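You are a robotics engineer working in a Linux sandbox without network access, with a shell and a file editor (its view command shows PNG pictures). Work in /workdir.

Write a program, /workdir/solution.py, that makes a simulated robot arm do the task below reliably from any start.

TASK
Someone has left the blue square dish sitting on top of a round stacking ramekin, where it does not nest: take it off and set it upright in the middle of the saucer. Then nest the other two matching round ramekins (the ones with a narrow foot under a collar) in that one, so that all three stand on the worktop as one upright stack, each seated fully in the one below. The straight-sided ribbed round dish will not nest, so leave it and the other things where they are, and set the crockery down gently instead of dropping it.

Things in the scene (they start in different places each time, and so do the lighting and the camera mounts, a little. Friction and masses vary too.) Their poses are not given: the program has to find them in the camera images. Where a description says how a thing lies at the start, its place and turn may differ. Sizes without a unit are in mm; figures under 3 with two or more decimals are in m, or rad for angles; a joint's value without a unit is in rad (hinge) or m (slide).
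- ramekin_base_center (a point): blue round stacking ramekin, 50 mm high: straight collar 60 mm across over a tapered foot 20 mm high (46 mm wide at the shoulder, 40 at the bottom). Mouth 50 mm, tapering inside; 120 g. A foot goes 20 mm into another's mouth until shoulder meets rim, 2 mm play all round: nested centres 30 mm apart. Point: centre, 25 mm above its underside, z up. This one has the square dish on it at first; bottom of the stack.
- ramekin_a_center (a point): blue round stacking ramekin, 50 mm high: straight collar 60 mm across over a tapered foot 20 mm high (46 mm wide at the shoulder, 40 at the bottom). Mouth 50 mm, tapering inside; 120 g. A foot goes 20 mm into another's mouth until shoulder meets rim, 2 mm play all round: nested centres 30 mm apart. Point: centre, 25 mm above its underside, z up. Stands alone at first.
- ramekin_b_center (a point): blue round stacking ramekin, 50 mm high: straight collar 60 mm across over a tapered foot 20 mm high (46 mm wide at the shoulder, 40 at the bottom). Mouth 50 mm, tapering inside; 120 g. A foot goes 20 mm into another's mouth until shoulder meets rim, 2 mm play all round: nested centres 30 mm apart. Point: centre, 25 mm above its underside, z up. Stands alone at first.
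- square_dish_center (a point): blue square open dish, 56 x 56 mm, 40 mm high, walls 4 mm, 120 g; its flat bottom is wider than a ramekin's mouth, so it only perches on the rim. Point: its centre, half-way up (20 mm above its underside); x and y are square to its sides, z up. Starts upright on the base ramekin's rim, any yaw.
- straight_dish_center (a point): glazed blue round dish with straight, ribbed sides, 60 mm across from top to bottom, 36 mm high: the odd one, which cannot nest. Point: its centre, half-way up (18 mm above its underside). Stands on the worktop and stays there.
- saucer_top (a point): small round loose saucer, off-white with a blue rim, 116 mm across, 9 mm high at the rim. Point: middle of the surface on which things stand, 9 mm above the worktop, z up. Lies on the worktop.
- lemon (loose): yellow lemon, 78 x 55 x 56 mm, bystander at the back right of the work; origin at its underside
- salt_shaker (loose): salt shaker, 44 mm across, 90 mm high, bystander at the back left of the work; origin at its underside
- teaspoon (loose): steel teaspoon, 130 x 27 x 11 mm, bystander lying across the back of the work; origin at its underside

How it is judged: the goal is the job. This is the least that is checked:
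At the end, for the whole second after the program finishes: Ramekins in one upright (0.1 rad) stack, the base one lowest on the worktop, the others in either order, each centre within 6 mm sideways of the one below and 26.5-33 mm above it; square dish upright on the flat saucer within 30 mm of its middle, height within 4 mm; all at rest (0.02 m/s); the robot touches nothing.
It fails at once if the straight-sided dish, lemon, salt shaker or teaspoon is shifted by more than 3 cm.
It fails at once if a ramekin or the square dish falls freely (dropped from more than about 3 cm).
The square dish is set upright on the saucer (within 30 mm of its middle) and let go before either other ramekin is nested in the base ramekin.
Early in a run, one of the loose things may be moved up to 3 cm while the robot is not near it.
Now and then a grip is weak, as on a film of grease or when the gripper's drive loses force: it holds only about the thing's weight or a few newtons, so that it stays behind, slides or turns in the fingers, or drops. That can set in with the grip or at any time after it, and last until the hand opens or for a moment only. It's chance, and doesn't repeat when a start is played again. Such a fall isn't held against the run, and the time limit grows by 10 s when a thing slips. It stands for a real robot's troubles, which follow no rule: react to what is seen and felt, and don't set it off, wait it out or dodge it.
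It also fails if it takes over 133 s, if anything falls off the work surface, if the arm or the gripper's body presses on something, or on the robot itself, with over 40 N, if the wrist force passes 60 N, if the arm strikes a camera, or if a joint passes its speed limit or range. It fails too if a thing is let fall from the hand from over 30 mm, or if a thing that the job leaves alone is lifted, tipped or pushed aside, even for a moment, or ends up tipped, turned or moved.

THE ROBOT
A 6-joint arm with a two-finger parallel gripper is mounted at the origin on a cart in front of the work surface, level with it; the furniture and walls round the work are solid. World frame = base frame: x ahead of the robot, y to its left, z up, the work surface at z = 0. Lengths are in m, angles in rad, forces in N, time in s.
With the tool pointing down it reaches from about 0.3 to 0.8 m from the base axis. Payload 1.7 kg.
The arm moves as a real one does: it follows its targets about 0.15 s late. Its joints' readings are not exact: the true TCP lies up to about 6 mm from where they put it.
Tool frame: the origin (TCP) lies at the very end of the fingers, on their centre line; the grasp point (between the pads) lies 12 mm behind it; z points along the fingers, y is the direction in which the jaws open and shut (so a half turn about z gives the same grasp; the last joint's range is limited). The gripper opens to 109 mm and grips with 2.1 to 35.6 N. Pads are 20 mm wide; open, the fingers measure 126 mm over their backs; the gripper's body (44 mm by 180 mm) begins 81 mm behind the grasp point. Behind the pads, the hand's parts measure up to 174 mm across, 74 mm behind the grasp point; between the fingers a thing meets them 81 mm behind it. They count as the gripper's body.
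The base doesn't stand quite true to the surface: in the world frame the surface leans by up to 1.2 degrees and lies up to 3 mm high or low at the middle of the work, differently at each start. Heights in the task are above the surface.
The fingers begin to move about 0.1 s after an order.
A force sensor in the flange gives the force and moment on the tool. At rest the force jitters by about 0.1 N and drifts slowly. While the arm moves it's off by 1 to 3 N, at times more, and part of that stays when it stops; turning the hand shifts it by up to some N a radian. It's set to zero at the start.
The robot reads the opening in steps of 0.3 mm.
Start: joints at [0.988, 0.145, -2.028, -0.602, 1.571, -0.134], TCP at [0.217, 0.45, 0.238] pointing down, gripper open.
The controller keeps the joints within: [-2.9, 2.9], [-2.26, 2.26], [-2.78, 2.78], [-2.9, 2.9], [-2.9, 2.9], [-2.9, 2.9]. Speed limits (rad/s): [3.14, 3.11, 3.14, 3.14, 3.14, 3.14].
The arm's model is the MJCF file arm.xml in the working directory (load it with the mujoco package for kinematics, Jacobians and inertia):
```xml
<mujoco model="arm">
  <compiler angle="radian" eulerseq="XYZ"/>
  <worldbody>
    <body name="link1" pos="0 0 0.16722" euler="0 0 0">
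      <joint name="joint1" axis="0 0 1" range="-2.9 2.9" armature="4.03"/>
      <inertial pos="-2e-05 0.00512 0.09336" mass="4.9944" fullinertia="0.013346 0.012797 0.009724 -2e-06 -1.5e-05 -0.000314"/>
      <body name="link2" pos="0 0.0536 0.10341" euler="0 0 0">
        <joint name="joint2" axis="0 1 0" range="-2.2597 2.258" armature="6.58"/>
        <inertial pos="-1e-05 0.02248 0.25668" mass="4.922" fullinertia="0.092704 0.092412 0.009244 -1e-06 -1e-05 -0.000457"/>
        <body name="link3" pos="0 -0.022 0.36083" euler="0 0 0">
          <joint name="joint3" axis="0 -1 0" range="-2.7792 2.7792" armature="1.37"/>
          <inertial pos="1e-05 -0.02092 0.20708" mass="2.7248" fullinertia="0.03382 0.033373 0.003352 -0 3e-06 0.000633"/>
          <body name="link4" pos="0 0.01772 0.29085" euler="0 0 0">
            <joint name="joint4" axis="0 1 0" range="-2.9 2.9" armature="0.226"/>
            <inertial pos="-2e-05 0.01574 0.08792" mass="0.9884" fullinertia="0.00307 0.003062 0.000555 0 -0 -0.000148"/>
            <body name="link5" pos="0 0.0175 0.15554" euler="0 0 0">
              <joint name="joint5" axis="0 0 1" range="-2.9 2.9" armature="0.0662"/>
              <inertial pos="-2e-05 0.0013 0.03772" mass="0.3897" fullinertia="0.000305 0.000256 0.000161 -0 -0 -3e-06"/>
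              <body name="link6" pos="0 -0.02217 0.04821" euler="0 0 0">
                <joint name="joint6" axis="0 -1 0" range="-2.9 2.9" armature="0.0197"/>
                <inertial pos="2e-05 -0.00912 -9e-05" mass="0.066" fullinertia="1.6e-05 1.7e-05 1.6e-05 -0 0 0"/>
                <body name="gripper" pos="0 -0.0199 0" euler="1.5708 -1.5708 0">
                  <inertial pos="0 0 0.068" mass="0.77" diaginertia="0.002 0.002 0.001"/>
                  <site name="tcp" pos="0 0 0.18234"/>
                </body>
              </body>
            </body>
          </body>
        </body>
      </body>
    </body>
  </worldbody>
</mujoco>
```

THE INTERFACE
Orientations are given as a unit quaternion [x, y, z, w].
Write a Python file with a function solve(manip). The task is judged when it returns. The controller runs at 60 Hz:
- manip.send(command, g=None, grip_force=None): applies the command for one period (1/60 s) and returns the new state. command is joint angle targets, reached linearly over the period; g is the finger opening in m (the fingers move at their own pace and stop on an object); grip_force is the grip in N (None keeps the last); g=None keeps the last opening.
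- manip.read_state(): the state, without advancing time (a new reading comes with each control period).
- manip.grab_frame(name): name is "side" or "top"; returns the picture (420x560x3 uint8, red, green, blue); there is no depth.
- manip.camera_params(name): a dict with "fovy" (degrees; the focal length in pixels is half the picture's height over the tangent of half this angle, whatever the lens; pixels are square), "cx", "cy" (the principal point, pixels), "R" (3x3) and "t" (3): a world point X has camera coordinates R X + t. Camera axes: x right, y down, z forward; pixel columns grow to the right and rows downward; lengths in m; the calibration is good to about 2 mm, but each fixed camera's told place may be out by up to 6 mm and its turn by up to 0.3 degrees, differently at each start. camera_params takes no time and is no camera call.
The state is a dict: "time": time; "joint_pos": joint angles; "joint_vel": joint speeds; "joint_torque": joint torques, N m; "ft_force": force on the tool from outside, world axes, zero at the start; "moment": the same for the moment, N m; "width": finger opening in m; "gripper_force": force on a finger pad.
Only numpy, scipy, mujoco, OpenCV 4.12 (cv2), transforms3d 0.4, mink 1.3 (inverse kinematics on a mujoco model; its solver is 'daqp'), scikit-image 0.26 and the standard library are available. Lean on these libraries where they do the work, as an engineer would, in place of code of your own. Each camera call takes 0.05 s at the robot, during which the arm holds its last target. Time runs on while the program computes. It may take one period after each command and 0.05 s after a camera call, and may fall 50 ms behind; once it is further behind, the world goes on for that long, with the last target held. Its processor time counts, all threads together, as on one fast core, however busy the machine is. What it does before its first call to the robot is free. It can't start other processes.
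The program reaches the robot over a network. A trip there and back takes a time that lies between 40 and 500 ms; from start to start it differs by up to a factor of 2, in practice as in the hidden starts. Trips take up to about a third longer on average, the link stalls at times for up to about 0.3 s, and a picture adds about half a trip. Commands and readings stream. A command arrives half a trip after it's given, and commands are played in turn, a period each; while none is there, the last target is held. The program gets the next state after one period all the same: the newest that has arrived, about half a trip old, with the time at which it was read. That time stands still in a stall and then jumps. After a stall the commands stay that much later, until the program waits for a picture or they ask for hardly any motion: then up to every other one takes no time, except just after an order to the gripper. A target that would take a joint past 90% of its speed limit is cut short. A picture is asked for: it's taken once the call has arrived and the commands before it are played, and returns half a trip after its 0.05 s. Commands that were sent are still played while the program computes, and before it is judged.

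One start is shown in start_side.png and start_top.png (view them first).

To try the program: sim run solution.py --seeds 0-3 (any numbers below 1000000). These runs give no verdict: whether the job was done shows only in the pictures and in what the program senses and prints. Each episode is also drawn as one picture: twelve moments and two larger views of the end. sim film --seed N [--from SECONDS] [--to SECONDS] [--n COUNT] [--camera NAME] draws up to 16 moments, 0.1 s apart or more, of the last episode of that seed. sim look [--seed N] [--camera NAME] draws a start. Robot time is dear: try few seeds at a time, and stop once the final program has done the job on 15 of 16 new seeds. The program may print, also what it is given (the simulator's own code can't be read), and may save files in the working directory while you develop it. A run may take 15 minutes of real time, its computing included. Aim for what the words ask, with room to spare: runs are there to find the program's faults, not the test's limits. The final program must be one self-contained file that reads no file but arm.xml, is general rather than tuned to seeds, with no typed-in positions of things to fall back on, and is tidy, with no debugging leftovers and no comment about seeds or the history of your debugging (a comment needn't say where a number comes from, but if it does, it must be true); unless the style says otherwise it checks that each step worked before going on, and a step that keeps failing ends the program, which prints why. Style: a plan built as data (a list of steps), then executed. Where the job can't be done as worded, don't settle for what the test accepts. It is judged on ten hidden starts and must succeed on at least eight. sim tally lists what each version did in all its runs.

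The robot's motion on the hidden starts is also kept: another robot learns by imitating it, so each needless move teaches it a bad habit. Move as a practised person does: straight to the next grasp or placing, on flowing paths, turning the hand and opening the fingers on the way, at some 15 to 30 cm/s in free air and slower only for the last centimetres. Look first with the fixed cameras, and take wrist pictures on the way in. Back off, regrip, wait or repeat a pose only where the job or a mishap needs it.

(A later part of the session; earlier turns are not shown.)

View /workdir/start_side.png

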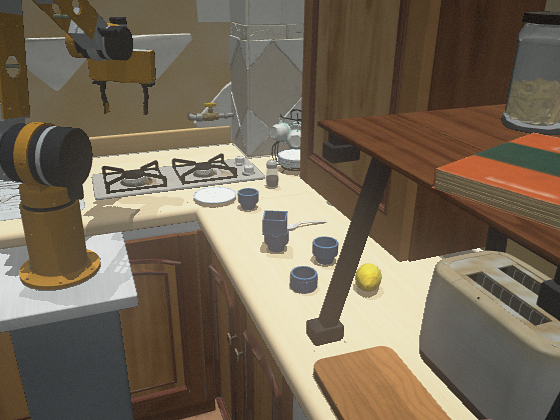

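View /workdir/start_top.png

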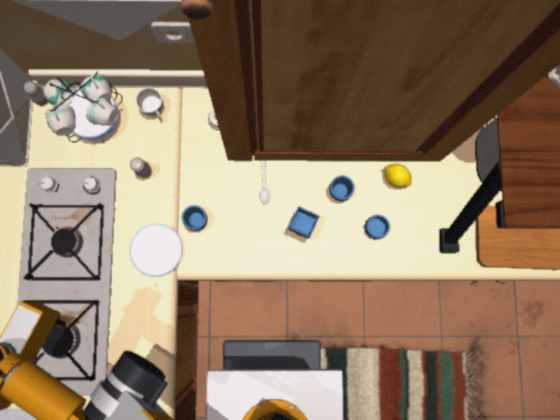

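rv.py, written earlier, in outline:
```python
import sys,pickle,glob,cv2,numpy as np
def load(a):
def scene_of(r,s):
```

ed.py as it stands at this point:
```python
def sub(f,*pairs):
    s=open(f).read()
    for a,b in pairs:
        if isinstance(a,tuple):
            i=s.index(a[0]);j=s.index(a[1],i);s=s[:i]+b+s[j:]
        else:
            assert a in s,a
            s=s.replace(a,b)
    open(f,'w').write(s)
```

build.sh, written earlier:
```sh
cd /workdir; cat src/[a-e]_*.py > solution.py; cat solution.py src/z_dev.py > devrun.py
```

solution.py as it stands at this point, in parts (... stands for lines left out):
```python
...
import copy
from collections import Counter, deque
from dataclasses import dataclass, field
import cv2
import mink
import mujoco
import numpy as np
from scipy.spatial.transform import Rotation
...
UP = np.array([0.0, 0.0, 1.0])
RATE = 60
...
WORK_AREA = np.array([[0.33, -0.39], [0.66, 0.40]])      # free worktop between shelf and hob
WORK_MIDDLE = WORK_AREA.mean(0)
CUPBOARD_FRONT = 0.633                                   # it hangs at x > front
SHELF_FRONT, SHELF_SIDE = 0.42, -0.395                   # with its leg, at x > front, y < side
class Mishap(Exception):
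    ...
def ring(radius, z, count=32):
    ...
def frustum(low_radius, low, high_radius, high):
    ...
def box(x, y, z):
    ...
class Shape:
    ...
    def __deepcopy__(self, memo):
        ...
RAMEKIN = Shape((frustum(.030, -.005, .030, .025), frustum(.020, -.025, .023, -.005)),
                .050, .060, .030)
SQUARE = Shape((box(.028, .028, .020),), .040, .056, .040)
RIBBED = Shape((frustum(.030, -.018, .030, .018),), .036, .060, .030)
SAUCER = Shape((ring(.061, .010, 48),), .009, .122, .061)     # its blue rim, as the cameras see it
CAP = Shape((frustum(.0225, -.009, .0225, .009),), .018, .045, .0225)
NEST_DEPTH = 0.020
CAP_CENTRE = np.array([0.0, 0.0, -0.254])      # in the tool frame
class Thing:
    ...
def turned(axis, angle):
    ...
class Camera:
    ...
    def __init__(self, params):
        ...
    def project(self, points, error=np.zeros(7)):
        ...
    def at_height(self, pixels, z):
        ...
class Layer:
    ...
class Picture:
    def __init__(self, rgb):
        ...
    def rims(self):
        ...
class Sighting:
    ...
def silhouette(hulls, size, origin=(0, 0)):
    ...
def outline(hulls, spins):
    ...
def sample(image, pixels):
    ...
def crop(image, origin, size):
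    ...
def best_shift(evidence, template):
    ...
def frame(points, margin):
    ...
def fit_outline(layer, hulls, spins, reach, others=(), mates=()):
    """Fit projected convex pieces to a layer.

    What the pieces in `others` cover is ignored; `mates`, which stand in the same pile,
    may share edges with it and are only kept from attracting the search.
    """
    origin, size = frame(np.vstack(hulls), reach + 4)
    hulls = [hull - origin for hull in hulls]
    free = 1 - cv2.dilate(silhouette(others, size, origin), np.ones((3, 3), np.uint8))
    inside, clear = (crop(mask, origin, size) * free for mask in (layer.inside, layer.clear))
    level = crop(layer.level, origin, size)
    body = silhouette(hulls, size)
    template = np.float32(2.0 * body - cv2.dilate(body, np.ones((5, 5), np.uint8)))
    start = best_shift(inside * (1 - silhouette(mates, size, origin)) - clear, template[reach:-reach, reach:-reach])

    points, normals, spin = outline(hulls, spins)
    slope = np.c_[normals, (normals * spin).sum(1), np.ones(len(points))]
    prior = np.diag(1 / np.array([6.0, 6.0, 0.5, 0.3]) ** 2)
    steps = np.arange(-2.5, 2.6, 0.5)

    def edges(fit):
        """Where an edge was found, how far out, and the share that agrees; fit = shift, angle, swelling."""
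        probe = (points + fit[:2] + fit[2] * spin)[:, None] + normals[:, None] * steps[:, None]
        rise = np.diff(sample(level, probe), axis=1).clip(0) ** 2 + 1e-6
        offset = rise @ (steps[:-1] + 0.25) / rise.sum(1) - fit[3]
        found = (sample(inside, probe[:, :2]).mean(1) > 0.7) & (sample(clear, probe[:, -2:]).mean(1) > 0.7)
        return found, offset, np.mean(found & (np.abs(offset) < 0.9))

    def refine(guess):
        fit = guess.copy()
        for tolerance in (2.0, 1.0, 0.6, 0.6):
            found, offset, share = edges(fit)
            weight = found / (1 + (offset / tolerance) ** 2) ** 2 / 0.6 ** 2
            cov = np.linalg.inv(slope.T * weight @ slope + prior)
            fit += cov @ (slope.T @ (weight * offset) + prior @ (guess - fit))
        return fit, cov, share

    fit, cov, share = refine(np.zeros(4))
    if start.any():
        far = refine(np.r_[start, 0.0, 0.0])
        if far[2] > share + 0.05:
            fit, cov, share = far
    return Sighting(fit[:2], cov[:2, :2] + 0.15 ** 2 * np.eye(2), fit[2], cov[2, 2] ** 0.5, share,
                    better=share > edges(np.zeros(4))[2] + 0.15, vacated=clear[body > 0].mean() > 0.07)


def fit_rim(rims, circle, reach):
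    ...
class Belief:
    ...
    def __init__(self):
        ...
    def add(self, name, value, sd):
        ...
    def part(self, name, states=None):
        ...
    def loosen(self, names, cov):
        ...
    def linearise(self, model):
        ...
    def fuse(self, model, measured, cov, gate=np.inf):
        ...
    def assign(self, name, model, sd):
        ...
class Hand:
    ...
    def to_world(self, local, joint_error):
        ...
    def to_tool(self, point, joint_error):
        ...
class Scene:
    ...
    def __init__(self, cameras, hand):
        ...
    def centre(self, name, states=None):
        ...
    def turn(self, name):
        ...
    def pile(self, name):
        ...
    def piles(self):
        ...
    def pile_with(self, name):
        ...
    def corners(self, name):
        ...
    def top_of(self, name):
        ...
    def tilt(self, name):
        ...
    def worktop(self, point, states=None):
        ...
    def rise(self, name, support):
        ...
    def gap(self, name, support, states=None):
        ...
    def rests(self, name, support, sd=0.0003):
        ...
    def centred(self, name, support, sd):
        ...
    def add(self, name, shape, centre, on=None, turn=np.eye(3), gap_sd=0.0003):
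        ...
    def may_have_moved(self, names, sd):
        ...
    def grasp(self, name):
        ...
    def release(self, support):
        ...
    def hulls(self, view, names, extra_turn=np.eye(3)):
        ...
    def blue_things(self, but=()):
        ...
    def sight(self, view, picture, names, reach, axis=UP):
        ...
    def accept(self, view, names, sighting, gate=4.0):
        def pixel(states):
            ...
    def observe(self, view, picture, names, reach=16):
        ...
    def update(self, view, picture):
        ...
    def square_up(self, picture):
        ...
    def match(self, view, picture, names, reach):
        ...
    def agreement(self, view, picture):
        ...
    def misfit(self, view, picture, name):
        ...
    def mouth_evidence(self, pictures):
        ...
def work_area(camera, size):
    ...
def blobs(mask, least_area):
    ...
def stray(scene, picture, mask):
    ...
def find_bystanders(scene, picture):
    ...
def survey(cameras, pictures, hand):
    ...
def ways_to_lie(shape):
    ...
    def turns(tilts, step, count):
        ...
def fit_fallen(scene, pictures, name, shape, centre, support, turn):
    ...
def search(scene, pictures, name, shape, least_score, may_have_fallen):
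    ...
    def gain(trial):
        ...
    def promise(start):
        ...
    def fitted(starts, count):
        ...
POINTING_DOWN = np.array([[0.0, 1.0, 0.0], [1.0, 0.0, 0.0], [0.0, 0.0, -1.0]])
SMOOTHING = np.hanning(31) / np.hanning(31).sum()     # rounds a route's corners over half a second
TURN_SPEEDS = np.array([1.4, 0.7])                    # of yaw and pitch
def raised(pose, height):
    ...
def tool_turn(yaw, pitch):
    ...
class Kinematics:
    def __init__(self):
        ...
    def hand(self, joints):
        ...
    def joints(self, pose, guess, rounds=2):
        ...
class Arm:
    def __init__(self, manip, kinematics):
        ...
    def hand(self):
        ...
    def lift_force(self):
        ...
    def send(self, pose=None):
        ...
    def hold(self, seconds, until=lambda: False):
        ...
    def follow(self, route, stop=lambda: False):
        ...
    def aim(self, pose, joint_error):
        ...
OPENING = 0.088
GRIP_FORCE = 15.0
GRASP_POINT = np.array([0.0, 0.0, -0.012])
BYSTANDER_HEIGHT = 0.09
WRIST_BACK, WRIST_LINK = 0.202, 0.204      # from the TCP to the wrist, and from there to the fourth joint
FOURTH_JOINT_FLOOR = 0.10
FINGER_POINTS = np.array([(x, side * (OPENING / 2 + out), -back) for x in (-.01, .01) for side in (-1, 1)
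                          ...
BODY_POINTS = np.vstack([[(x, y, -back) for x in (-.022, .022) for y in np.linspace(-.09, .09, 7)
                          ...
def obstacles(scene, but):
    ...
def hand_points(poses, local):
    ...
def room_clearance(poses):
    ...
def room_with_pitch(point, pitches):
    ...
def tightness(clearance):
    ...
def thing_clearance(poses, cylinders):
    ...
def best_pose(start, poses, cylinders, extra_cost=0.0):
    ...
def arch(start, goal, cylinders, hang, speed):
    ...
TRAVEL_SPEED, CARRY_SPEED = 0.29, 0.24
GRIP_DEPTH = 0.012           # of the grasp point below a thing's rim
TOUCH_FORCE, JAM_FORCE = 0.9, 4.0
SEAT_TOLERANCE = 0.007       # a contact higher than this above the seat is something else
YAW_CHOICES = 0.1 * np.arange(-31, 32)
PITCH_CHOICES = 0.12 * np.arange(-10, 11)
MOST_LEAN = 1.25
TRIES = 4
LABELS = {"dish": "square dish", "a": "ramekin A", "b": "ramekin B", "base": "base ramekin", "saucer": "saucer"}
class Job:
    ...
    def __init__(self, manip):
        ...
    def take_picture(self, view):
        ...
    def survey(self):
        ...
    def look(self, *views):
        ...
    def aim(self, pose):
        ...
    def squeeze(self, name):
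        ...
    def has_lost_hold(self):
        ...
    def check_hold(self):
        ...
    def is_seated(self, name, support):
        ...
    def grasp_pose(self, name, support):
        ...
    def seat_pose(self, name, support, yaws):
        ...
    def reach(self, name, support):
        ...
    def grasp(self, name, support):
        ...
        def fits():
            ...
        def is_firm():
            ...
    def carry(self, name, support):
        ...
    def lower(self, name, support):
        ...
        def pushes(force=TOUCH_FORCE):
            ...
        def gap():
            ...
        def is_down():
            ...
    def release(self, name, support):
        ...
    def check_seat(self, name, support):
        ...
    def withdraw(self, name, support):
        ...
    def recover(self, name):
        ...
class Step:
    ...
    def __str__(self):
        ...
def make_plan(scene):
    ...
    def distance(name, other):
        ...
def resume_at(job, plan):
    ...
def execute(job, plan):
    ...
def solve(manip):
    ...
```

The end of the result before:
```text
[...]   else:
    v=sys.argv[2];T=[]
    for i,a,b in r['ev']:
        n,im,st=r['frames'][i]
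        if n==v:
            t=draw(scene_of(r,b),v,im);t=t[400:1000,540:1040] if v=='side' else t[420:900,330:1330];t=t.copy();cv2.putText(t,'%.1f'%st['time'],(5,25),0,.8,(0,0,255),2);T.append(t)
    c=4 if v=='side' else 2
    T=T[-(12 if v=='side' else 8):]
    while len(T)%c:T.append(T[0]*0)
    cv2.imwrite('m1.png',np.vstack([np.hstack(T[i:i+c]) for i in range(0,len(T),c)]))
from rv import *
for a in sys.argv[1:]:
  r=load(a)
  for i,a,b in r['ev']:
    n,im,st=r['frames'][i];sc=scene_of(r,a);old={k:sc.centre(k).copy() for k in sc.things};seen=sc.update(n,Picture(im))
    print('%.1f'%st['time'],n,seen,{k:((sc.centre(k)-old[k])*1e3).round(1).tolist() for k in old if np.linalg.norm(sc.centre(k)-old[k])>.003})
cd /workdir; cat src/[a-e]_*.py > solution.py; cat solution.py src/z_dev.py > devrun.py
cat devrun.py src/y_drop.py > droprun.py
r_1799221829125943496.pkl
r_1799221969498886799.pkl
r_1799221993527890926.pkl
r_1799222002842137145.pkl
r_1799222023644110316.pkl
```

```bash
cd /workdir && sim run devrun.py --seeds 109-110 2>&1 | tail -40
```

```text
seed 109: ran (28.77 s, 2.07 s of it while the program computed)
  peaks (forces smoothed over 0.04 s; joint_speed as a share of its limit): {'wrist_N': 8.68, 'joint_speed': 0.49}
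  printed:
      3.7 top ['b(-3.3,-11.0|0.59)REJ'] hand 
      gap dish 1.1 lean 0.00
      gap b -0.8 lean 0.12
    18.4 s, release (ramekin B onto base ramekin): it is not seated where it was put
      19.7 top ['base(2.5,-10.7|0.29)REJ'] hand 
    Stopped: the ramekin B cannot be found upright or on its side
    end 26.4 {'saucer': [455.2, -297.2, 10.3], 'base': [496.8, 24.9, 25.6], 'dish': [457.1, -298.6, 35.0], 'a': [501.8, 319.4, 20.9], 'ribbed': [503.8, 114.8, 17.6]}
    /workdir/data/r_1799223664376424044.pkl
seed 110: ran (31.77 s, 2.02 s of it while the program computed)
  peaks (forces smoothed over 0.04 s; joint_speed as a share of its limit): {'wrist_N': 6.25, 'joint_speed': 0.29}
  printed:
      6.7 top ['b(8.5,5.4|1.00)REJ'] hand 
      gap dish 0.8 lean 0.00
      gap b 0.3 lean 0.00
    20.0 s, release (ramekin B onto base ramekin): it is not seated where it was put
    Stopped: the ramekin B cannot be found upright or on its side
    end 29.4 {'saucer': [474.6, 252.9, 2.1], 'base': [479.8, 35.9, 22.6], 'dish': [476.4, 253.9, 26.4], 'a': [520.8, -254.4, 23.3], 'ribbed': [478.4, 123.1, 16.1]}
    /workdir/data/r_1799223662993950194.pkl
seed 109 drawn, picture: /workdir/pics/film_72_109.png
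seed 110 drawn, picture: /workdir/pics/film_72_110.png
2 run
```

```bash
cd /workdir && cat > d1.py <<'E'
from rv import *
T=[]
for a in ('1799223664376424044','1799223662993950194'):
    r=load(a); row=[]
    for i,x,y in r['ev']:
        n,im,st=r['frames'][i]
        print(a[-4:],i,n,'%.1f'%st['time'],x['held'],list(x['things']))
    for i,x,y in r['ev']:
        n,im,st=r['frames'][i]
        if n=='side' and 'b' in y['things'] and (y['held']=='b' or y['things']['b'][1]=='base'):
            sc=scene_of(r,y); c=sc.cameras['side'].project(sc.centre('base')).astype(int)
            t=draw(sc,'side',im,8)[(c[1]-55)*8:(c[1]+20)*8,(c[0]-30)*8:(c[0]+30)*8]; row.append(t)
            if y['held'] is None:
                s=sc.sight('side',Picture(im),['b'],10); print(s, sc.gap('b','base'), (sc.centre('b')-sc.centre('base'))*1e3, sc.tilt('b'))
                s=sc.sight('side',Picture(im),['base','b'],10); print(s)
                print(scene_of(r,x).centre('b')*1e3,sc.centre('b')*1e3)
    T.append(np.hstack(row))
cv2.imwrite('m1.png',np.vstack(T))
E
python d1.py
```

View /workdir/m1.png

```text
4044 2 top 3.7 None ['saucer', 'base', 'dish', 'a', 'b', 'ribbed']
4044 3 side 4.2 None ['saucer', 'base', 'dish', 'a', 'b', 'ribbed']
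4044 4 top 5.7 None ['saucer', 'base', 'dish', 'a', 'b', 'ribbed']
4044 5 side 8.3 dish ['saucer', 'base', 'dish', 'a', 'b', 'ribbed']
4044 6 top 10.1 None ['saucer', 'base', 'dish', 'a', 'b', 'ribbed']
4044 7 side 10.6 None ['saucer', 'base', 'dish', 'a', 'b', 'ribbed']
4044 8 top 13.2 None ['saucer', 'base', 'dish', 'a', 'b', 'ribbed']
4044 9 side 15.2 b ['saucer', 'base', 'dish', 'a', 'b', 'ribbed']
4044 10 side 18.4 None ['saucer', 'base', 'dish', 'a', 'b', 'ribbed']
4044 11 top 19.7 None ['saucer', 'base', 'dish', 'a', 'ribbed']
4044 13 top 22.3 None ['saucer', 'base', 'dish', 'a', 'ribbed']
4044 15 top 26.0 None ['saucer', 'base', 'dish', 'a', 'ribbed']
Sighting(shift=array([-0.38, 10.42]), cov=array([[0.04, 0.01],
       [0.01, 0.08]]), angle=np.float64(0.009165836110744324), angle_sd=np.float64(0.22713789805569215), share=np.float64(0.5679012345679012), better=np.True_, vacated=np.False_) -0.0002528065149104801 [-0.17 -0.01 29.75] 0.0
Sighting(shift=array([-0.07,  0.  ]), cov=array([[0.04, 0.01],
       [0.01, 0.06]]), angle=np.float64(0.0013219389202434578), angle_sd=np.float64(0.20466498551263135), share=np.float64(0.5851063829787234), better=np.False_, vacated=np.False_)
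[494.63  24.65  55.45] [494.45  24.73  55.37]
0194 2 top 4.3 None ['saucer', 'base', 'dish', 'a', 'b', 'ribbed']
0194 3 side 4.9 None ['saucer', 'base', 'dish', 'a', 'b', 'ribbed']
0194 4 top 6.7 None ['saucer', 'base', 'dish', 'a', 'b', 'ribbed']
0194 5 side 9.1 dish ['saucer', 'base', 'dish', 'a', 'b', 'ribbed']
0194 6 top 11.4 None ['saucer', 'base', 'dish', 'a', 'b', 'ribbed']
0194 7 side 12.0 None ['saucer', 'base', 'dish', 'a', 'b', 'ribbed']
0194 8 top 15.2 None ['saucer', 'base', 'dish', 'a', 'b', 'ribbed']
0194 9 side 17.4 b ['saucer', 'base', 'dish', 'a', 'b', 'ribbed']
0194 10 side 20.0 None ['saucer', 'base', 'dish', 'a', 'b', 'ribbed']
0194 11 top 21.5 None ['saucer', 'base', 'dish', 'a', 'ribbed']
0194 13 top 24.5 None ['saucer', 'base', 'dish', 'a', 'ribbed']
0194 15 top 28.7 None ['saucer', 'base', 'dish', 'a', 'ribbed']
Sighting(shift=array([-0.11, 10.53]), cov=array([[0.05, 0.01],
       [0.01, 0.08]]), angle=np.float64(0.27096764069211854), angle_sd=np.float64(0.2069661880520931), share=np.float64(0.5625), better=np.True_, vacated=np.False_) 3.0751577296914134e-05 [ 0.31 -0.01 30.03] 1.4901161193847656e-08
Sighting(shift=array([0.05, 0.09]), cov=array([[0.04, 0.01],
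       [0.01, 0.05]]), angle=np.float64(0.03295786311894351), angle_sd=np.float64(0.1892736021012885), share=np.float64(0.532608695652174), better=np.False_, vacated=np.True_)
[477.15  35.65  53.19] [477.29  35.54  53.  ]
```

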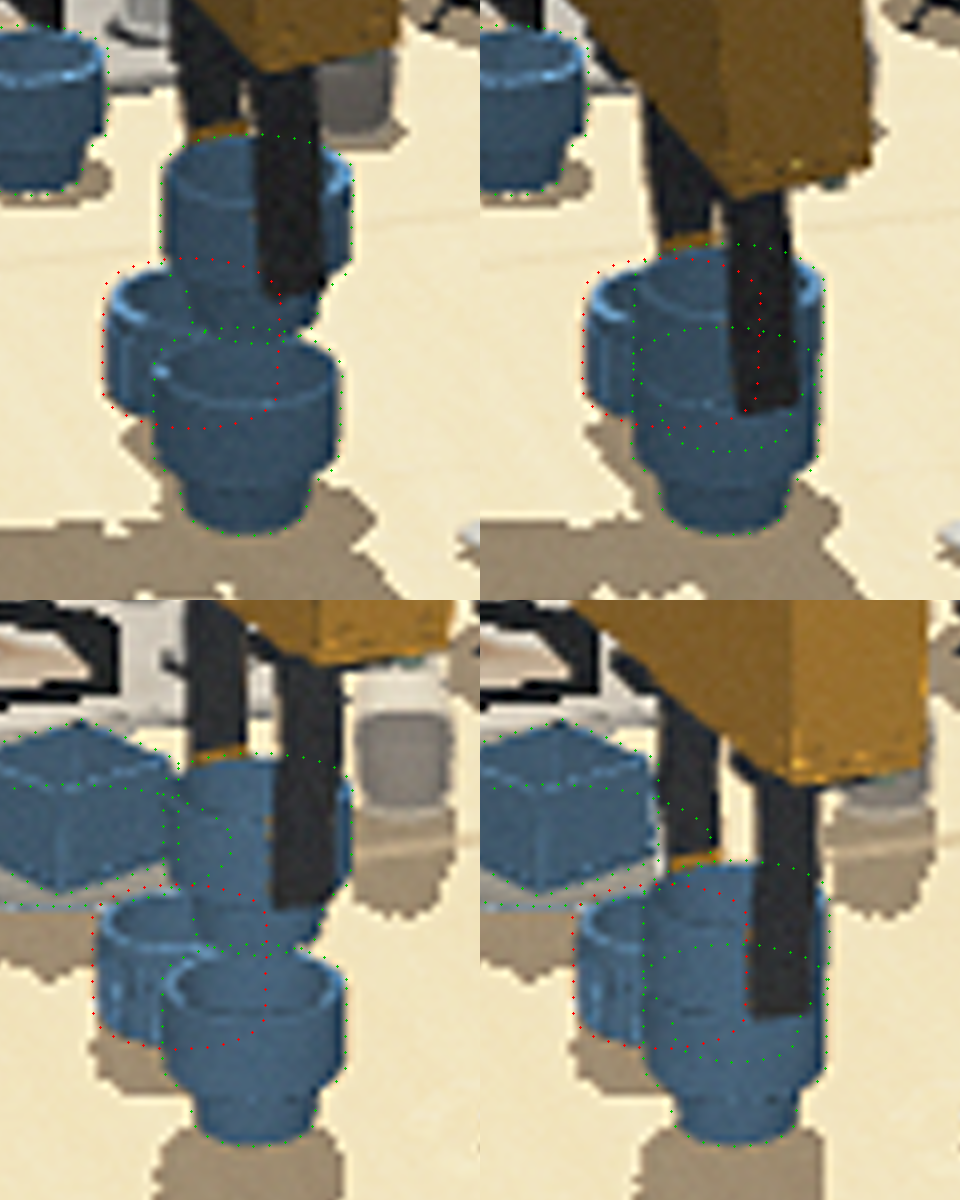

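```bash
cd /workdir && cp solution.py old_solution.txt && cat > d2.py <<'E'
from rv import *
import sys
rows=[]
for f in sorted(glob.glob('data/r_*')):
    r=pickle.load(open(f,'rb'))
    if 'ev' not in r: continue
    for i,x,y in r['ev']:
        n,im,st=r['frames'][i]
        if n!='side' or y['held']: continue
        try: sc=scene_of(r,y)
        except Exception: continue
        P=Picture(im)
        for name,t in sc.things.items():
            if (name=='dish' and t.on=='saucer') or (name in 'ab' and t.on in('base','a','b') and sc.pile(name)==[name]):
                out=[]
                for d in (0,-.012):
                    s2=copy.deepcopy(sc); s2.belief.x[s2.belief.blocks[name]]+=[0,0,d]
                    s=s2.sight('side',P,[name],10); m=s2.misfit('side',P,name)
                    disp=s.share>0.2 and not s2.accept('side',[name],s) and s.better
                    out.append((disp,m,s.shift))
                rows.append((f[-8:-4],st['time'],name,out))
print(len(rows),'false',sum(o[0][0] for *_,o in rows),'caught',sum(o[1][0] for *_,o in rows))
print('misfit ok',np.percentile([o[0][1] for *_,o in rows],[50,90,97,100]),'off',np.percentile([o[1][1] for *_,o in rows],[0,3,10,50]))
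for a,t,n,o in rows:
    if o[0][0] or o[0][1]>.02 or np.abs(o[0][2]).max()>2: print(a,'%.1f'%t,n,o[0])
E
python d2.py
python - <<'E'
from ed import sub
sub('src/b_vision.py',("""    start = best_shift(inside * (1 - silhouette(mates, size, origin)) - clear, template[reach:-reach, reach:-reach])
""","""    apart = 1 - cv2.dilate(silhouette(mates, size, origin), np.ones((5, 5), np.uint8))
    start = best_shift((inside - clear) * apart, template[reach:-reach, reach:-reach])
"""))
E
sh build.sh; python d2.py
```

```text
232 false 5 caught 160
misfit ok [0.03 0.09 0.32 1.01] off [0.01 0.04 0.06 0.21]
1784 11.5 dish (False, np.float64(0.06216696269982238), array([ 0.19, -0.03]))
1784 21.2 dish (np.False_, np.float64(0.6105072463768116), array([-0.21, -0.05]))
3718 11.3 dish (False, np.float64(0.0632688927943761), array([ 0.19, -0.03]))
3718 19.4 dish (np.False_, np.float64(0.6463195691202872), array([-0.22,  0.1 ]))
3718 26.4 dish (False, np.float64(0.4991023339317774), array([-0.3 ,  0.09]))
2557 12.5 dish (False, np.float64(0.07800751879699248), array([ 0.14, -0.03]))
2557 21.1 dish (False, np.float64(0.03928905519176801), array([ 0.02, -0.06]))
2557 21.1 b (False, np.float64(0.02358490566037736), array([0.45, 0.33]))
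2557 28.4 dish (False, np.float64(0.0411599625818522), array([ 0.04, -0.02]))
2557 30.1 dish (False, np.float64(0.040224508886810104), array([0.01, 0.03]))
7123 11.3 dish (False, np.float64(0.04025423728813559), array([0.09, 0.06]))
7123 18.4 dish (False, np.float64(0.040169133192389), array([ 0.09, -0.05]))
7123 21.6 dish (False, np.float64(0.04025423728813559), array([ 0.07, -0.06]))
7123 30.8 dish (False, np.float64(0.040169133192389), array([ 0.05, -0.04]))
7123 30.8 a (False, np.float64(0.025052192066805846), array([-0.12,  0.46]))
7123 32.5 dish (False, np.float64(0.042283298097251586), array([ 0.06, -0.03]))
4946 12.5 dish (False, np.float64(0.06187624750499002), array([ 0.18, -0.08]))
4946 19.5 dish (False, np.float64(0.021912350597609563), array([0.04, 0.01]))
4946 26.4 dish (False, np.float64(0.028169014084507043), array([ 0.03, -0.01]))
4946 28.1 dish (False, np.float64(0.026156941649899398), array([ 0.03, -0.  ]))
3231 9.9 dish (False, np.float64(0.05317919075144509), array([ 0.17, -0.03]))
1913 11.1 dish (False, np.float64(0.043785310734463276), array([-0.04,  0.08]))
6748 10.7 dish (False, np.float64(0.04046997389033943), array([ 0.3 , -0.12]))
6748 18.9 dish (False, np.float64(0.16062176165803108), array([-0.06, -0.05]))
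2543 11.6 dish (False, np.float64(0.05125148986889154), array([ 0.01, -0.08]))
2543 20.4 dish (False, np.float64(0.027479091995221028), array([-0.05, -0.08]))
2543 26.6 dish (False, np.float64(0.027479091995221028), array([-0.08, -0.07]))
2543 33.9 dish (False, np.float64(0.028708133971291867), array([-0.07, -0.07]))
2543 35.5 dish (False, np.float64(0.03106332138590203), array([-0.05, -0.05]))
2467 16.3 dish (False, np.float64(0.08597285067873303), array([ 0.16, -0.21]))
2467 21.9 dish (False, np.float64(0.08333333333333333), array([ 0.02, -0.03]))
2467 24.3 dish (False, np.float64(0.09393939393939393), array([-0.01, -0.04]))
2467 29.5 dish (False, np.float64(0.08841463414634146), array([-0.05, -0.05]))
2467 32.4 dish (False, np.float64(0.0911854103343465), array([-0.06, -0.03]))
3232 16.4 dish (False, np.float64(0.045283018867924525), array([ 0.28, -0.08]))
3232 21.8 dish (False, np.float64(0.04985888993414864), array([0.16, 0.02]))
3232 24.1 dish (False, np.float64(0.040566037735849055), array([0.12, 0.  ]))
3232 25.7 dish (False, np.float64(0.03864278982092366), array([ 0.1, -0. ]))
3232 34.6 dish (False, np.float64(0.03864278982092366), array([ 0.08, -0.01]))
3232 34.6 b (np.False_, np.float64(0.0661764705882353), array([ 2.99, -4.05]))
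3232 41.1 dish (False, np.float64(0.03958529688972667), array([ 0.06, -0.01]))
3232 41.1 b (np.True_, np.float64(0.3069852941176471), array([-3.42, -0.75]))
9656 17.3 dish (False, np.float64(0.25523012552301255), array([ 0.11, -0.32]))
9656 22.9 dish (np.True_, np.float64(0.25925925925925924), array([ 6.08, -2.27]))
9656 29.3 dish (np.False_, np.float64(0.28846153846153844), array([-4.77, -0.07]))
9656 36.1 dish (np.False_, np.float64(0.9098712446351931), array([0., 0.]))
9656 36.1 b (False, np.float64(0.08375209380234507), array([-0.01,  1.02]))
9656 42.1 dish (np.False_, np.float64(0.987152034261242), array([0., 0.]))
9656 42.1 b (False, np.float64(0.27166666666666667), array([0.11, 2.04]))
9656 47.0 dish (np.False_, np.float64(0.987152034261242), array([0., 0.]))
9656 47.0 b (np.True_, np.float64(0.30333333333333334), array([ -3.49, -10.21]))
9656 52.5 dish (np.False_, np.float64(1.0128479657387581), array([13.89, 12.08]))
9656 52.5 b (np.False_, np.float64(0.30333333333333334), array([ -3.97, -10.47]))
8968 10.6 dish (False, np.float64(0.04766734279918864), array([-0.08, -0.01]))
4983 10.7 dish (False, np.float64(0.0942622950819672), array([-0.21,  0.06]))
4983 26.3 dish (False, np.float64(0.15862068965517243), array([-0.13,  0.02]))
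4983 35.4 dish (False, np.float64(0.11570247933884298), array([-0.24,  0.  ]))
4983 35.4 a (False, np.float64(0.021791767554479417), array([0.29, 0.29]))
4983 36.9 dish (False, np.float64(0.026243093922651933), array([-0.15,  0.04]))
2295 15.2 dish (False, np.float64(0.08395522388059702), array([ 0.05, -0.05]))
2295 25.2 dish (False, np.float64(0.15327102803738318), array([-0.07, -0.05]))
2295 25.2 a (np.False_, np.float64(0.04707233065442021), array([-0.18,  0.4 ]))
3523 30.7 b (False, np.float64(0.03642384105960265), array([0.44, 0.39]))
1971 17.0 dish (False, np.float64(0.10638297872340426), array([0.  , 0.12]))
1971 23.8 dish (False, np.float64(0.1016548463356974), array([0.03, 0.03]))
1971 25.2 dish (False, np.float64(0.07801418439716312), array([0.1, 0. ]))
3928 11.9 dish (False, np.float64(0.07343124165554073), array([ 0.41, -0.14]))
3928 20.8 dish (False, np.float64(0.04417670682730924), array([ 0.03, -0.05]))
3928 27.4 dish (False, np.float64(0.0214190093708166), array([ 0.03, -0.02]))
3928 28.9 dish (False, np.float64(0.029451137884872823), array([ 0.02, -0.02]))
4989 10.8 dish (False, np.float64(0.04932182490752158), array([ 0.27, -0.09]))
4989 18.1 dish (False, np.float64(0.02788339670468948), array([ 0.06, -0.08]))
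4989 24.9 dish (False, np.float64(0.026615969581749048), array([ 0.03, -0.07]))
4989 26.4 dish (False, np.float64(0.026615969581749048), array([ 0.02, -0.06]))
4319 9.4 dish (False, np.float64(0.044859813084112146), array([ 0.29, -0.01]))
4319 22.6 dish (False, np.float64(0.033582089552238806), array([-0.13, -0.01]))
4319 33.3 dish (False, np.float64(0.03171641791044776), array([-0.11, -0.02]))
4319 34.8 dish (False, np.float64(0.03544776119402985), array([-0.11, -0.02]))
5218 11.0 dish (False, np.float64(0.05793742757821553), array([ 0.29, -0.09]))
5218 18.4 dish (False, np.float64(0.029511918274687854), array([ 0.15, -0.  ]))
5218 25.6 dish (False, np.float64(0.0327683615819209), array([ 0.1 , -0.01]))
5218 27.2 dish (False, np.float64(0.0327683615819209), array([ 0.08, -0.02]))
4504 13.4 dish (False, np.float64(0.08269230769230769), array([ 0.31, -0.1 ]))
4504 21.2 dish (False, np.float64(0.02729044834307992), array([-0.01, -0.03]))
4504 28.2 dish (False, np.float64(0.029239766081871343), array([-0.01,  0.01]))
4504 29.8 dish (False, np.float64(0.042884990253411304), array([-0.  ,  0.01]))
5340 10.9 dish (False, np.float64(0.05687203791469194), array([ 0.23, -0.01]))
5340 17.7 b (False, np.float64(0.020527859237536656), array([0.45, 0.33]))
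5340 26.8 dish (False, np.float64(0.020172910662824207), array([-0.02, -0.01]))
5340 28.3 dish (False, np.float64(0.020172910662824207), array([-0.01, -0.01]))
9039 15.1 dish (False, np.float64(0.05511811023622047), array([0.06, 0.03]))
9039 23.4 dish (False, np.float64(0.03557312252964427), array([0.1, 0. ]))
9039 30.8 dish (False, np.float64(0.037549407114624504), array([0.11, 0.04]))
9039 32.4 dish (False, np.float64(0.037549407114624504), array([0.09, 0.05]))
9103 10.4 dish (False, np.float64(0.05749128919860627), array([-0.06,  0.14]))
9103 19.5 b (np.False_, np.float64(0.0025188916876574307), array([0.06, 2.9 ]))
0787 13.0 dish (False, np.float64(0.09691629955947137), array([ 0.18, -0.04]))
0787 21.6 dish (False, np.float64(0.03560830860534125), array([ 0.01, -0.07]))
0787 31.3 dish (False, np.float64(0.03412462908011869), array([-0.01, -0.05]))
0787 33.0 dish (False, np.float64(0.03560830860534125), array([-0.02, -0.04]))
5474 12.8 dish (False, np.float64(0.05668934240362812), array([0.12, 0.05]))
5474 20.0 dish (False, np.float64(0.03160270880361174), array([0.04, 0.06]))
5474 27.0 dish (False, np.float64(0.03167420814479638), array([0.03, 0.07]))
5474 28.7 dish (False, np.float64(0.03167420814479638), array([0.02, 0.09]))
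7612 11.9 dish (False, np.float64(0.08082706766917293), array([ 0.05, -0.05]))
7612 19.3 dish (False, np.float64(0.04519774011299435), array([ 0.09, -0.02]))
7612 27.0 dish (False, np.float64(0.08395522388059702), array([0.05, 0.05]))
7612 33.3 dish (False, np.float64(0.04519774011299435), array([ 0.04, -0.02]))
7612 34.7 dish (False, np.float64(0.04519774011299435), array([ 0.04, -0.01]))
5724 11.8 dish (False, np.float64(0.0697211155378486), array([ 0.26, -0.19]))
5724 19.0 dish (False, np.float64(0.028), array([0.1 , 0.02]))
5724 19.0 a (False, np.float64(0.004037685060565276), array([-0.17,  2.7 ]))
5724 25.4 dish (False, np.float64(0.027944111776447105), array([0.06, 0.02]))
5724 26.9 dish (False, np.float64(0.026), array([0.04, 0.01]))
9609 11.8 dish (False, np.float64(0.05574324324324324), array([ 0.02, -0.01]))
9609 20.7 dish (False, np.float64(0.02023608768971332), array([ 0.04, -0.  ]))
9609 20.7 b (False, np.float64(0.031073446327683617), array([0.09, 0.17]))
9609 27.3 dish (False, np.float64(0.045531197301854974), array([ 0.01, -0.  ]))
9609 28.8 dish (False, np.float64(0.06745362563237774), array([0.01, 0.02]))
3496 11.6 dish (False, np.float64(0.04866180048661801), array([ 0.07, -0.18]))
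3496 19.4 dish (False, np.float64(0.039119804400977995), array([ 0.03, -0.08]))
3496 19.4 a (False, np.float64(0.020737327188940093), array([0.31, 0.25]))
3496 28.1 dish (False, np.float64(0.04411764705882353), array([ 0.04, -0.06]))
3496 28.1 b (False, np.float64(0.03669724770642202), array([ 0.17, -0.22]))
3496 29.7 dish (False, np.float64(0.049019607843137254), array([ 0.05, -0.02]))
3496 29.7 b (False, np.float64(0.02511415525114155), array([-0.11,  0.08]))
6799 19.8 dish (False, np.float64(0.0648854961832061), array([-0.02, -0.1 ]))
0926 11.9 dish (False, np.float64(0.02821011673151751), array([ 0.14, -0.12]))
0926 19.1 dish (False, np.float64(0.03339882121807466), array([-0.02,  0.01]))
0926 19.1 b (False, np.float64(0.024193548387096774), array([0.08, 0.11]))
0926 33.3 dish (False, np.float64(0.03225806451612903), array([-0.03,  0.02]))
0926 33.3 a (False, np.float64(0.025540275049115914), array([0.27, 0.25]))
7145 22.9 dish (False, np.float64(0.06416275430359937), array([ 0.07, -0.01]))
0316 24.6 dish (False, np.float64(0.2765567765567766), array([0.07, 0.34]))
0194 12.0 dish (False, np.float64(0.03333333333333333), array([0.54, 0.14]))
0194 20.0 b (np.True_, np.float64(0.005649717514124294), array([-0.11, 10.53]))
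4044 18.4 b (np.True_, np.float64(0.003552397868561279), array([-0.38, 10.42]))
232 false 3 caught 160
misfit ok [0.03 0.09 0.32 1.01] off [0.01 0.04 0.06 0.21]
1784 11.5 dish (False, np.float64(0.06216696269982238), array([ 0.19, -0.03]))
1784 21.2 dish (np.False_, np.float64(0.6105072463768116), array([-0.21, -0.05]))
3718 11.3 dish (False, np.float64(0.0632688927943761), array([ 0.19, -0.03]))
3718 19.4 dish (np.False_, np.float64(0.6463195691202872), array([-0.22,  0.1 ]))
3718 26.4 dish (False, np.float64(0.4991023339317774), array([-0.3 ,  0.09]))
2557 12.5 dish (False, np.float64(0.07800751879699248), array([ 0.14, -0.03]))
2557 21.1 dish (False, np.float64(0.03928905519176801), array([ 0.02, -0.06]))
2557 21.1 b (False, np.float64(0.02358490566037736), array([0.45, 0.33]))
2557 28.4 dish (False, np.float64(0.0411599625818522), array([ 0.04, -0.02]))
2557 30.1 dish (False, np.float64(0.040224508886810104), array([0.01, 0.03]))
7123 11.3 dish (False, np.float64(0.04025423728813559), array([0.09, 0.06]))
7123 18.4 dish (False, np.float64(0.040169133192389), array([ 0.09, -0.05]))
7123 21.6 dish (False, np.float64(0.04025423728813559), array([ 0.07, -0.06]))
7123 30.8 dish (False, np.float64(0.040169133192389), array([ 0.05, -0.04]))
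7123 30.8 a (False, np.float64(0.025052192066805846), array([-0.12,  0.46]))
7123 32.5 dish (False, np.float64(0.042283298097251586), array([ 0.06, -0.03]))
4946 12.5 dish (False, np.float64(0.06187624750499002), array([ 0.18, -0.08]))
4946 19.5 dish (False, np.float64(0.021912350597609563), array([0.04, 0.01]))
4946 26.4 dish (False, np.float64(0.028169014084507043), array([ 0.03, -0.01]))
4946 28.1 dish (False, np.float64(0.026156941649899398), array([ 0.03, -0.  ]))
3231 9.9 dish (False, np.float64(0.05317919075144509), array([ 0.17, -0.03]))
1913 11.1 dish (False, np.float64(0.043785310734463276), array([-0.04,  0.08]))
6748 10.7 dish (False, np.float64(0.04046997389033943), array([ 0.3 , -0.12]))
6748 18.9 dish (False, np.float64(0.16062176165803108), array([-0.06, -0.05]))
2543 11.6 dish (False, np.float64(0.05125148986889154), array([ 0.01, -0.08]))
2543 20.4 dish (False, np.float64(0.027479091995221028), array([-0.05, -0.08]))
2543 26.6 dish (False, np.float64(0.027479091995221028), array([-0.08, -0.07]))
2543 33.9 dish (False, np.float64(0.028708133971291867), array([-0.07, -0.07]))
2543 35.5 dish (False, np.float64(0.03106332138590203), array([-0.05, -0.05]))
2467 16.3 dish (False, np.float64(0.08597285067873303), array([ 0.16, -0.21]))
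2467 21.9 dish (False, np.float64(0.08333333333333333), array([ 0.02, -0.03]))
2467 24.3 dish (False, np.float64(0.09393939393939393), array([-0.01, -0.04]))
2467 29.5 dish (False, np.float64(0.08841463414634146), array([-0.05, -0.05]))
2467 32.4 dish (False, np.float64(0.0911854103343465), array([-0.06, -0.03]))
3232 16.4 dish (False, np.float64(0.045283018867924525), array([ 0.28, -0.08]))
3232 21.8 dish (False, np.float64(0.04985888993414864), array([0.16, 0.02]))
3232 24.1 dish (False, np.float64(0.040566037735849055), array([0.12, 0.  ]))
3232 25.7 dish (False, np.float64(0.03864278982092366), array([ 0.1, -0. ]))
3232 34.6 dish (False, np.float64(0.03864278982092366), array([ 0.08, -0.01]))
3232 34.6 b (np.False_, np.float64(0.0661764705882353), array([ 2.99, -4.05]))
3232 41.1 dish (False, np.float64(0.03958529688972667), array([ 0.06, -0.01]))
3232 41.1 b (np.True_, np.float64(0.3069852941176471), array([-3.42, -0.75]))
9656 17.3 dish (False, np.float64(0.25523012552301255), array([ 0.11, -0.32]))
9656 22.9 dish (np.True_, np.float64(0.25925925925925924), array([ 6.08, -2.27]))
9656 29.3 dish (np.False_, np.float64(0.28846153846153844), array([-4.77, -0.07]))
9656 36.1 dish (np.False_, np.float64(0.9098712446351931), array([0., 0.]))
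9656 36.1 b (False, np.float64(0.08375209380234507), array([-0.01,  1.02]))
9656 42.1 dish (np.False_, np.float64(0.987152034261242), array([0., 0.]))
9656 42.1 b (False, np.float64(0.27166666666666667), array([0.11, 2.04]))
9656 47.0 dish (np.False_, np.float64(0.987152034261242), array([0., 0.]))
9656 47.0 b (np.True_, np.float64(0.30333333333333334), array([ -3.49, -10.21]))
9656 52.5 dish (np.False_, np.float64(1.0128479657387581), array([13.89, 12.08]))
9656 52.5 b (np.False_, np.float64(0.30333333333333334), array([ -3.96, -10.5 ]))
8968 10.6 dish (False, np.float64(0.04766734279918864), array([-0.08, -0.01]))
4983 10.7 dish (False, np.float64(0.0942622950819672), array([-0.21,  0.06]))
4983 26.3 dish (False, np.float64(0.15862068965517243), array([-0.13,  0.02]))
4983 35.4 dish (False, np.float64(0.11570247933884298), array([-0.24,  0.  ]))
4983 35.4 a (False, np.float64(0.021791767554479417), array([0.29, 0.29]))
4983 36.9 dish (False, np.float64(0.026243093922651933), array([-0.15,  0.04]))
2295 15.2 dish (False, np.float64(0.08395522388059702), array([ 0.05, -0.05]))
2295 25.2 dish (False, np.float64(0.15327102803738318), array([-0.07, -0.05]))
2295 25.2 a (np.False_, np.float64(0.04707233065442021), array([-0.18,  0.4 ]))
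3523 30.7 b (False, np.float64(0.03642384105960265), array([0.44, 0.39]))
1971 17.0 dish (False, np.float64(0.10638297872340426), array([0.  , 0.12]))
1971 23.8 dish (False, np.float64(0.1016548463356974), array([0.03, 0.03]))
1971 25.2 dish (False, np.float64(0.07801418439716312), array([0.1, 0. ]))
3928 11.9 dish (False, np.float64(0.07343124165554073), array([ 0.41, -0.14]))
3928 20.8 dish (False, np.float64(0.04417670682730924), array([ 0.03, -0.05]))
3928 27.4 dish (False, np.float64(0.0214190093708166), array([ 0.03, -0.02]))
3928 28.9 dish (False, np.float64(0.029451137884872823), array([ 0.02, -0.02]))
4989 10.8 dish (False, np.float64(0.04932182490752158), array([ 0.27, -0.09]))
4989 18.1 dish (False, np.float64(0.02788339670468948), array([ 0.06, -0.08]))
4989 24.9 dish (False, np.float64(0.026615969581749048), array([ 0.03, -0.07]))
4989 26.4 dish (False, np.float64(0.026615969581749048), array([ 0.02, -0.06]))
4319 9.4 dish (False, np.float64(0.044859813084112146), array([ 0.29, -0.01]))
4319 22.6 dish (False, np.float64(0.033582089552238806), array([-0.13, -0.01]))
4319 33.3 dish (False, np.float64(0.03171641791044776), array([-0.11, -0.02]))
4319 34.8 dish (False, np.float64(0.03544776119402985), array([-0.11, -0.02]))
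5218 11.0 dish (False, np.float64(0.05793742757821553), array([ 0.29, -0.09]))
5218 18.4 dish (False, np.float64(0.029511918274687854), array([ 0.15, -0.  ]))
5218 25.6 dish (False, np.float64(0.0327683615819209), array([ 0.1 , -0.01]))
5218 27.2 dish (False, np.float64(0.0327683615819209), array([ 0.08, -0.02]))
4504 13.4 dish (False, np.float64(0.08269230769230769), array([ 0.31, -0.1 ]))
4504 21.2 dish (False, np.float64(0.02729044834307992), array([-0.01, -0.03]))
4504 28.2 dish (False, np.float64(0.029239766081871343), array([-0.01,  0.01]))
4504 29.8 dish (False, np.float64(0.042884990253411304), array([-0.  ,  0.01]))
5340 10.9 dish (False, np.float64(0.05687203791469194), array([ 0.23, -0.01]))
5340 17.7 b (False, np.float64(0.020527859237536656), array([0.45, 0.33]))
5340 26.8 dish (False, np.float64(0.020172910662824207), array([-0.02, -0.01]))
5340 28.3 dish (False, np.float64(0.020172910662824207), array([-0.01, -0.01]))
9039 15.1 dish (False, np.float64(0.05511811023622047), array([0.06, 0.03]))
9039 23.4 dish (False, np.float64(0.03557312252964427), array([0.1, 0. ]))
9039 30.8 dish (False, np.float64(0.037549407114624504), array([0.11, 0.04]))
9039 32.4 dish (False, np.float64(0.037549407114624504), array([0.09, 0.05]))
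9103 10.4 dish (False, np.float64(0.05749128919860627), array([-0.06,  0.14]))
9103 19.5 b (np.False_, np.float64(0.0025188916876574307), array([0.06, 2.9 ]))
0787 13.0 dish (False, np.float64(0.09691629955947137), array([ 0.18, -0.04]))
0787 21.6 dish (False, np.float64(0.03560830860534125), array([ 0.01, -0.07]))
0787 31.3 dish (False, np.float64(0.03412462908011869), array([-0.01, -0.05]))
0787 33.0 dish (False, np.float64(0.03560830860534125), array([-0.02, -0.04]))
5474 12.8 dish (False, np.float64(0.05668934240362812), array([0.12, 0.05]))
5474 20.0 dish (False, np.float64(0.03160270880361174), array([0.04, 0.06]))
5474 27.0 dish (False, np.float64(0.03167420814479638), array([0.03, 0.07]))
5474 28.7 dish (False, np.float64(0.03167420814479638), array([0.02, 0.09]))
7612 11.9 dish (False, np.float64(0.08082706766917293), array([ 0.05, -0.05]))
7612 19.3 dish (False, np.float64(0.04519774011299435), array([ 0.09, -0.02]))
7612 27.0 dish (False, np.float64(0.08395522388059702), array([0.05, 0.05]))
7612 33.3 dish (False, np.float64(0.04519774011299435), array([ 0.04, -0.02]))
7612 34.7 dish (False, np.float64(0.04519774011299435), array([ 0.04, -0.01]))
5724 11.8 dish (False, np.float64(0.0697211155378486), array([ 0.26, -0.19]))
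5724 19.0 dish (False, np.float64(0.028), array([0.1 , 0.02]))
5724 19.0 a (False, np.float64(0.004037685060565276), array([-0.17,  2.7 ]))
5724 25.4 dish (False, np.float64(0.027944111776447105), array([0.06, 0.02]))
5724 26.9 dish (False, np.float64(0.026), array([0.04, 0.01]))
9609 11.8 dish (False, np.float64(0.05574324324324324), array([ 0.02, -0.01]))
9609 20.7 dish (False, np.float64(0.02023608768971332), array([ 0.04, -0.  ]))
9609 20.7 b (False, np.float64(0.031073446327683617), array([0.09, 0.17]))
9609 27.3 dish (False, np.float64(0.045531197301854974), array([ 0.01, -0.  ]))
9609 28.8 dish (False, np.float64(0.06745362563237774), array([0.01, 0.02]))
3496 11.6 dish (False, np.float64(0.04866180048661801), array([ 0.07, -0.18]))
3496 19.4 dish (False, np.float64(0.039119804400977995), array([ 0.03, -0.08]))
3496 19.4 a (False, np.float64(0.020737327188940093), array([0.31, 0.25]))
3496 28.1 dish (False, np.float64(0.04411764705882353), array([ 0.04, -0.06]))
3496 28.1 b (False, np.float64(0.03669724770642202), array([ 0.17, -0.22]))
3496 29.7 dish (False, np.float64(0.049019607843137254), array([ 0.05, -0.02]))
3496 29.7 b (False, np.float64(0.02511415525114155), array([-0.11,  0.08]))
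6799 19.8 dish (False, np.float64(0.0648854961832061), array([-0.02, -0.1 ]))
0926 11.9 dish (False, np.float64(0.02821011673151751), array([ 0.14, -0.12]))
0926 19.1 dish (False, np.float64(0.03339882121807466), array([-0.02,  0.01]))
0926 19.1 b (False, np.float64(0.024193548387096774), array([0.08, 0.11]))
0926 33.3 dish (False, np.float64(0.03225806451612903), array([-0.03,  0.02]))
0926 33.3 a (False, np.float64(0.025540275049115914), array([0.27, 0.25]))
7145 22.9 dish (False, np.float64(0.06416275430359937), array([ 0.07, -0.01]))
0316 24.6 dish (False, np.float64(0.2765567765567766), array([0.07, 0.34]))
0194 12.0 dish (False, np.float64(0.03333333333333333), array([0.54, 0.14]))
```

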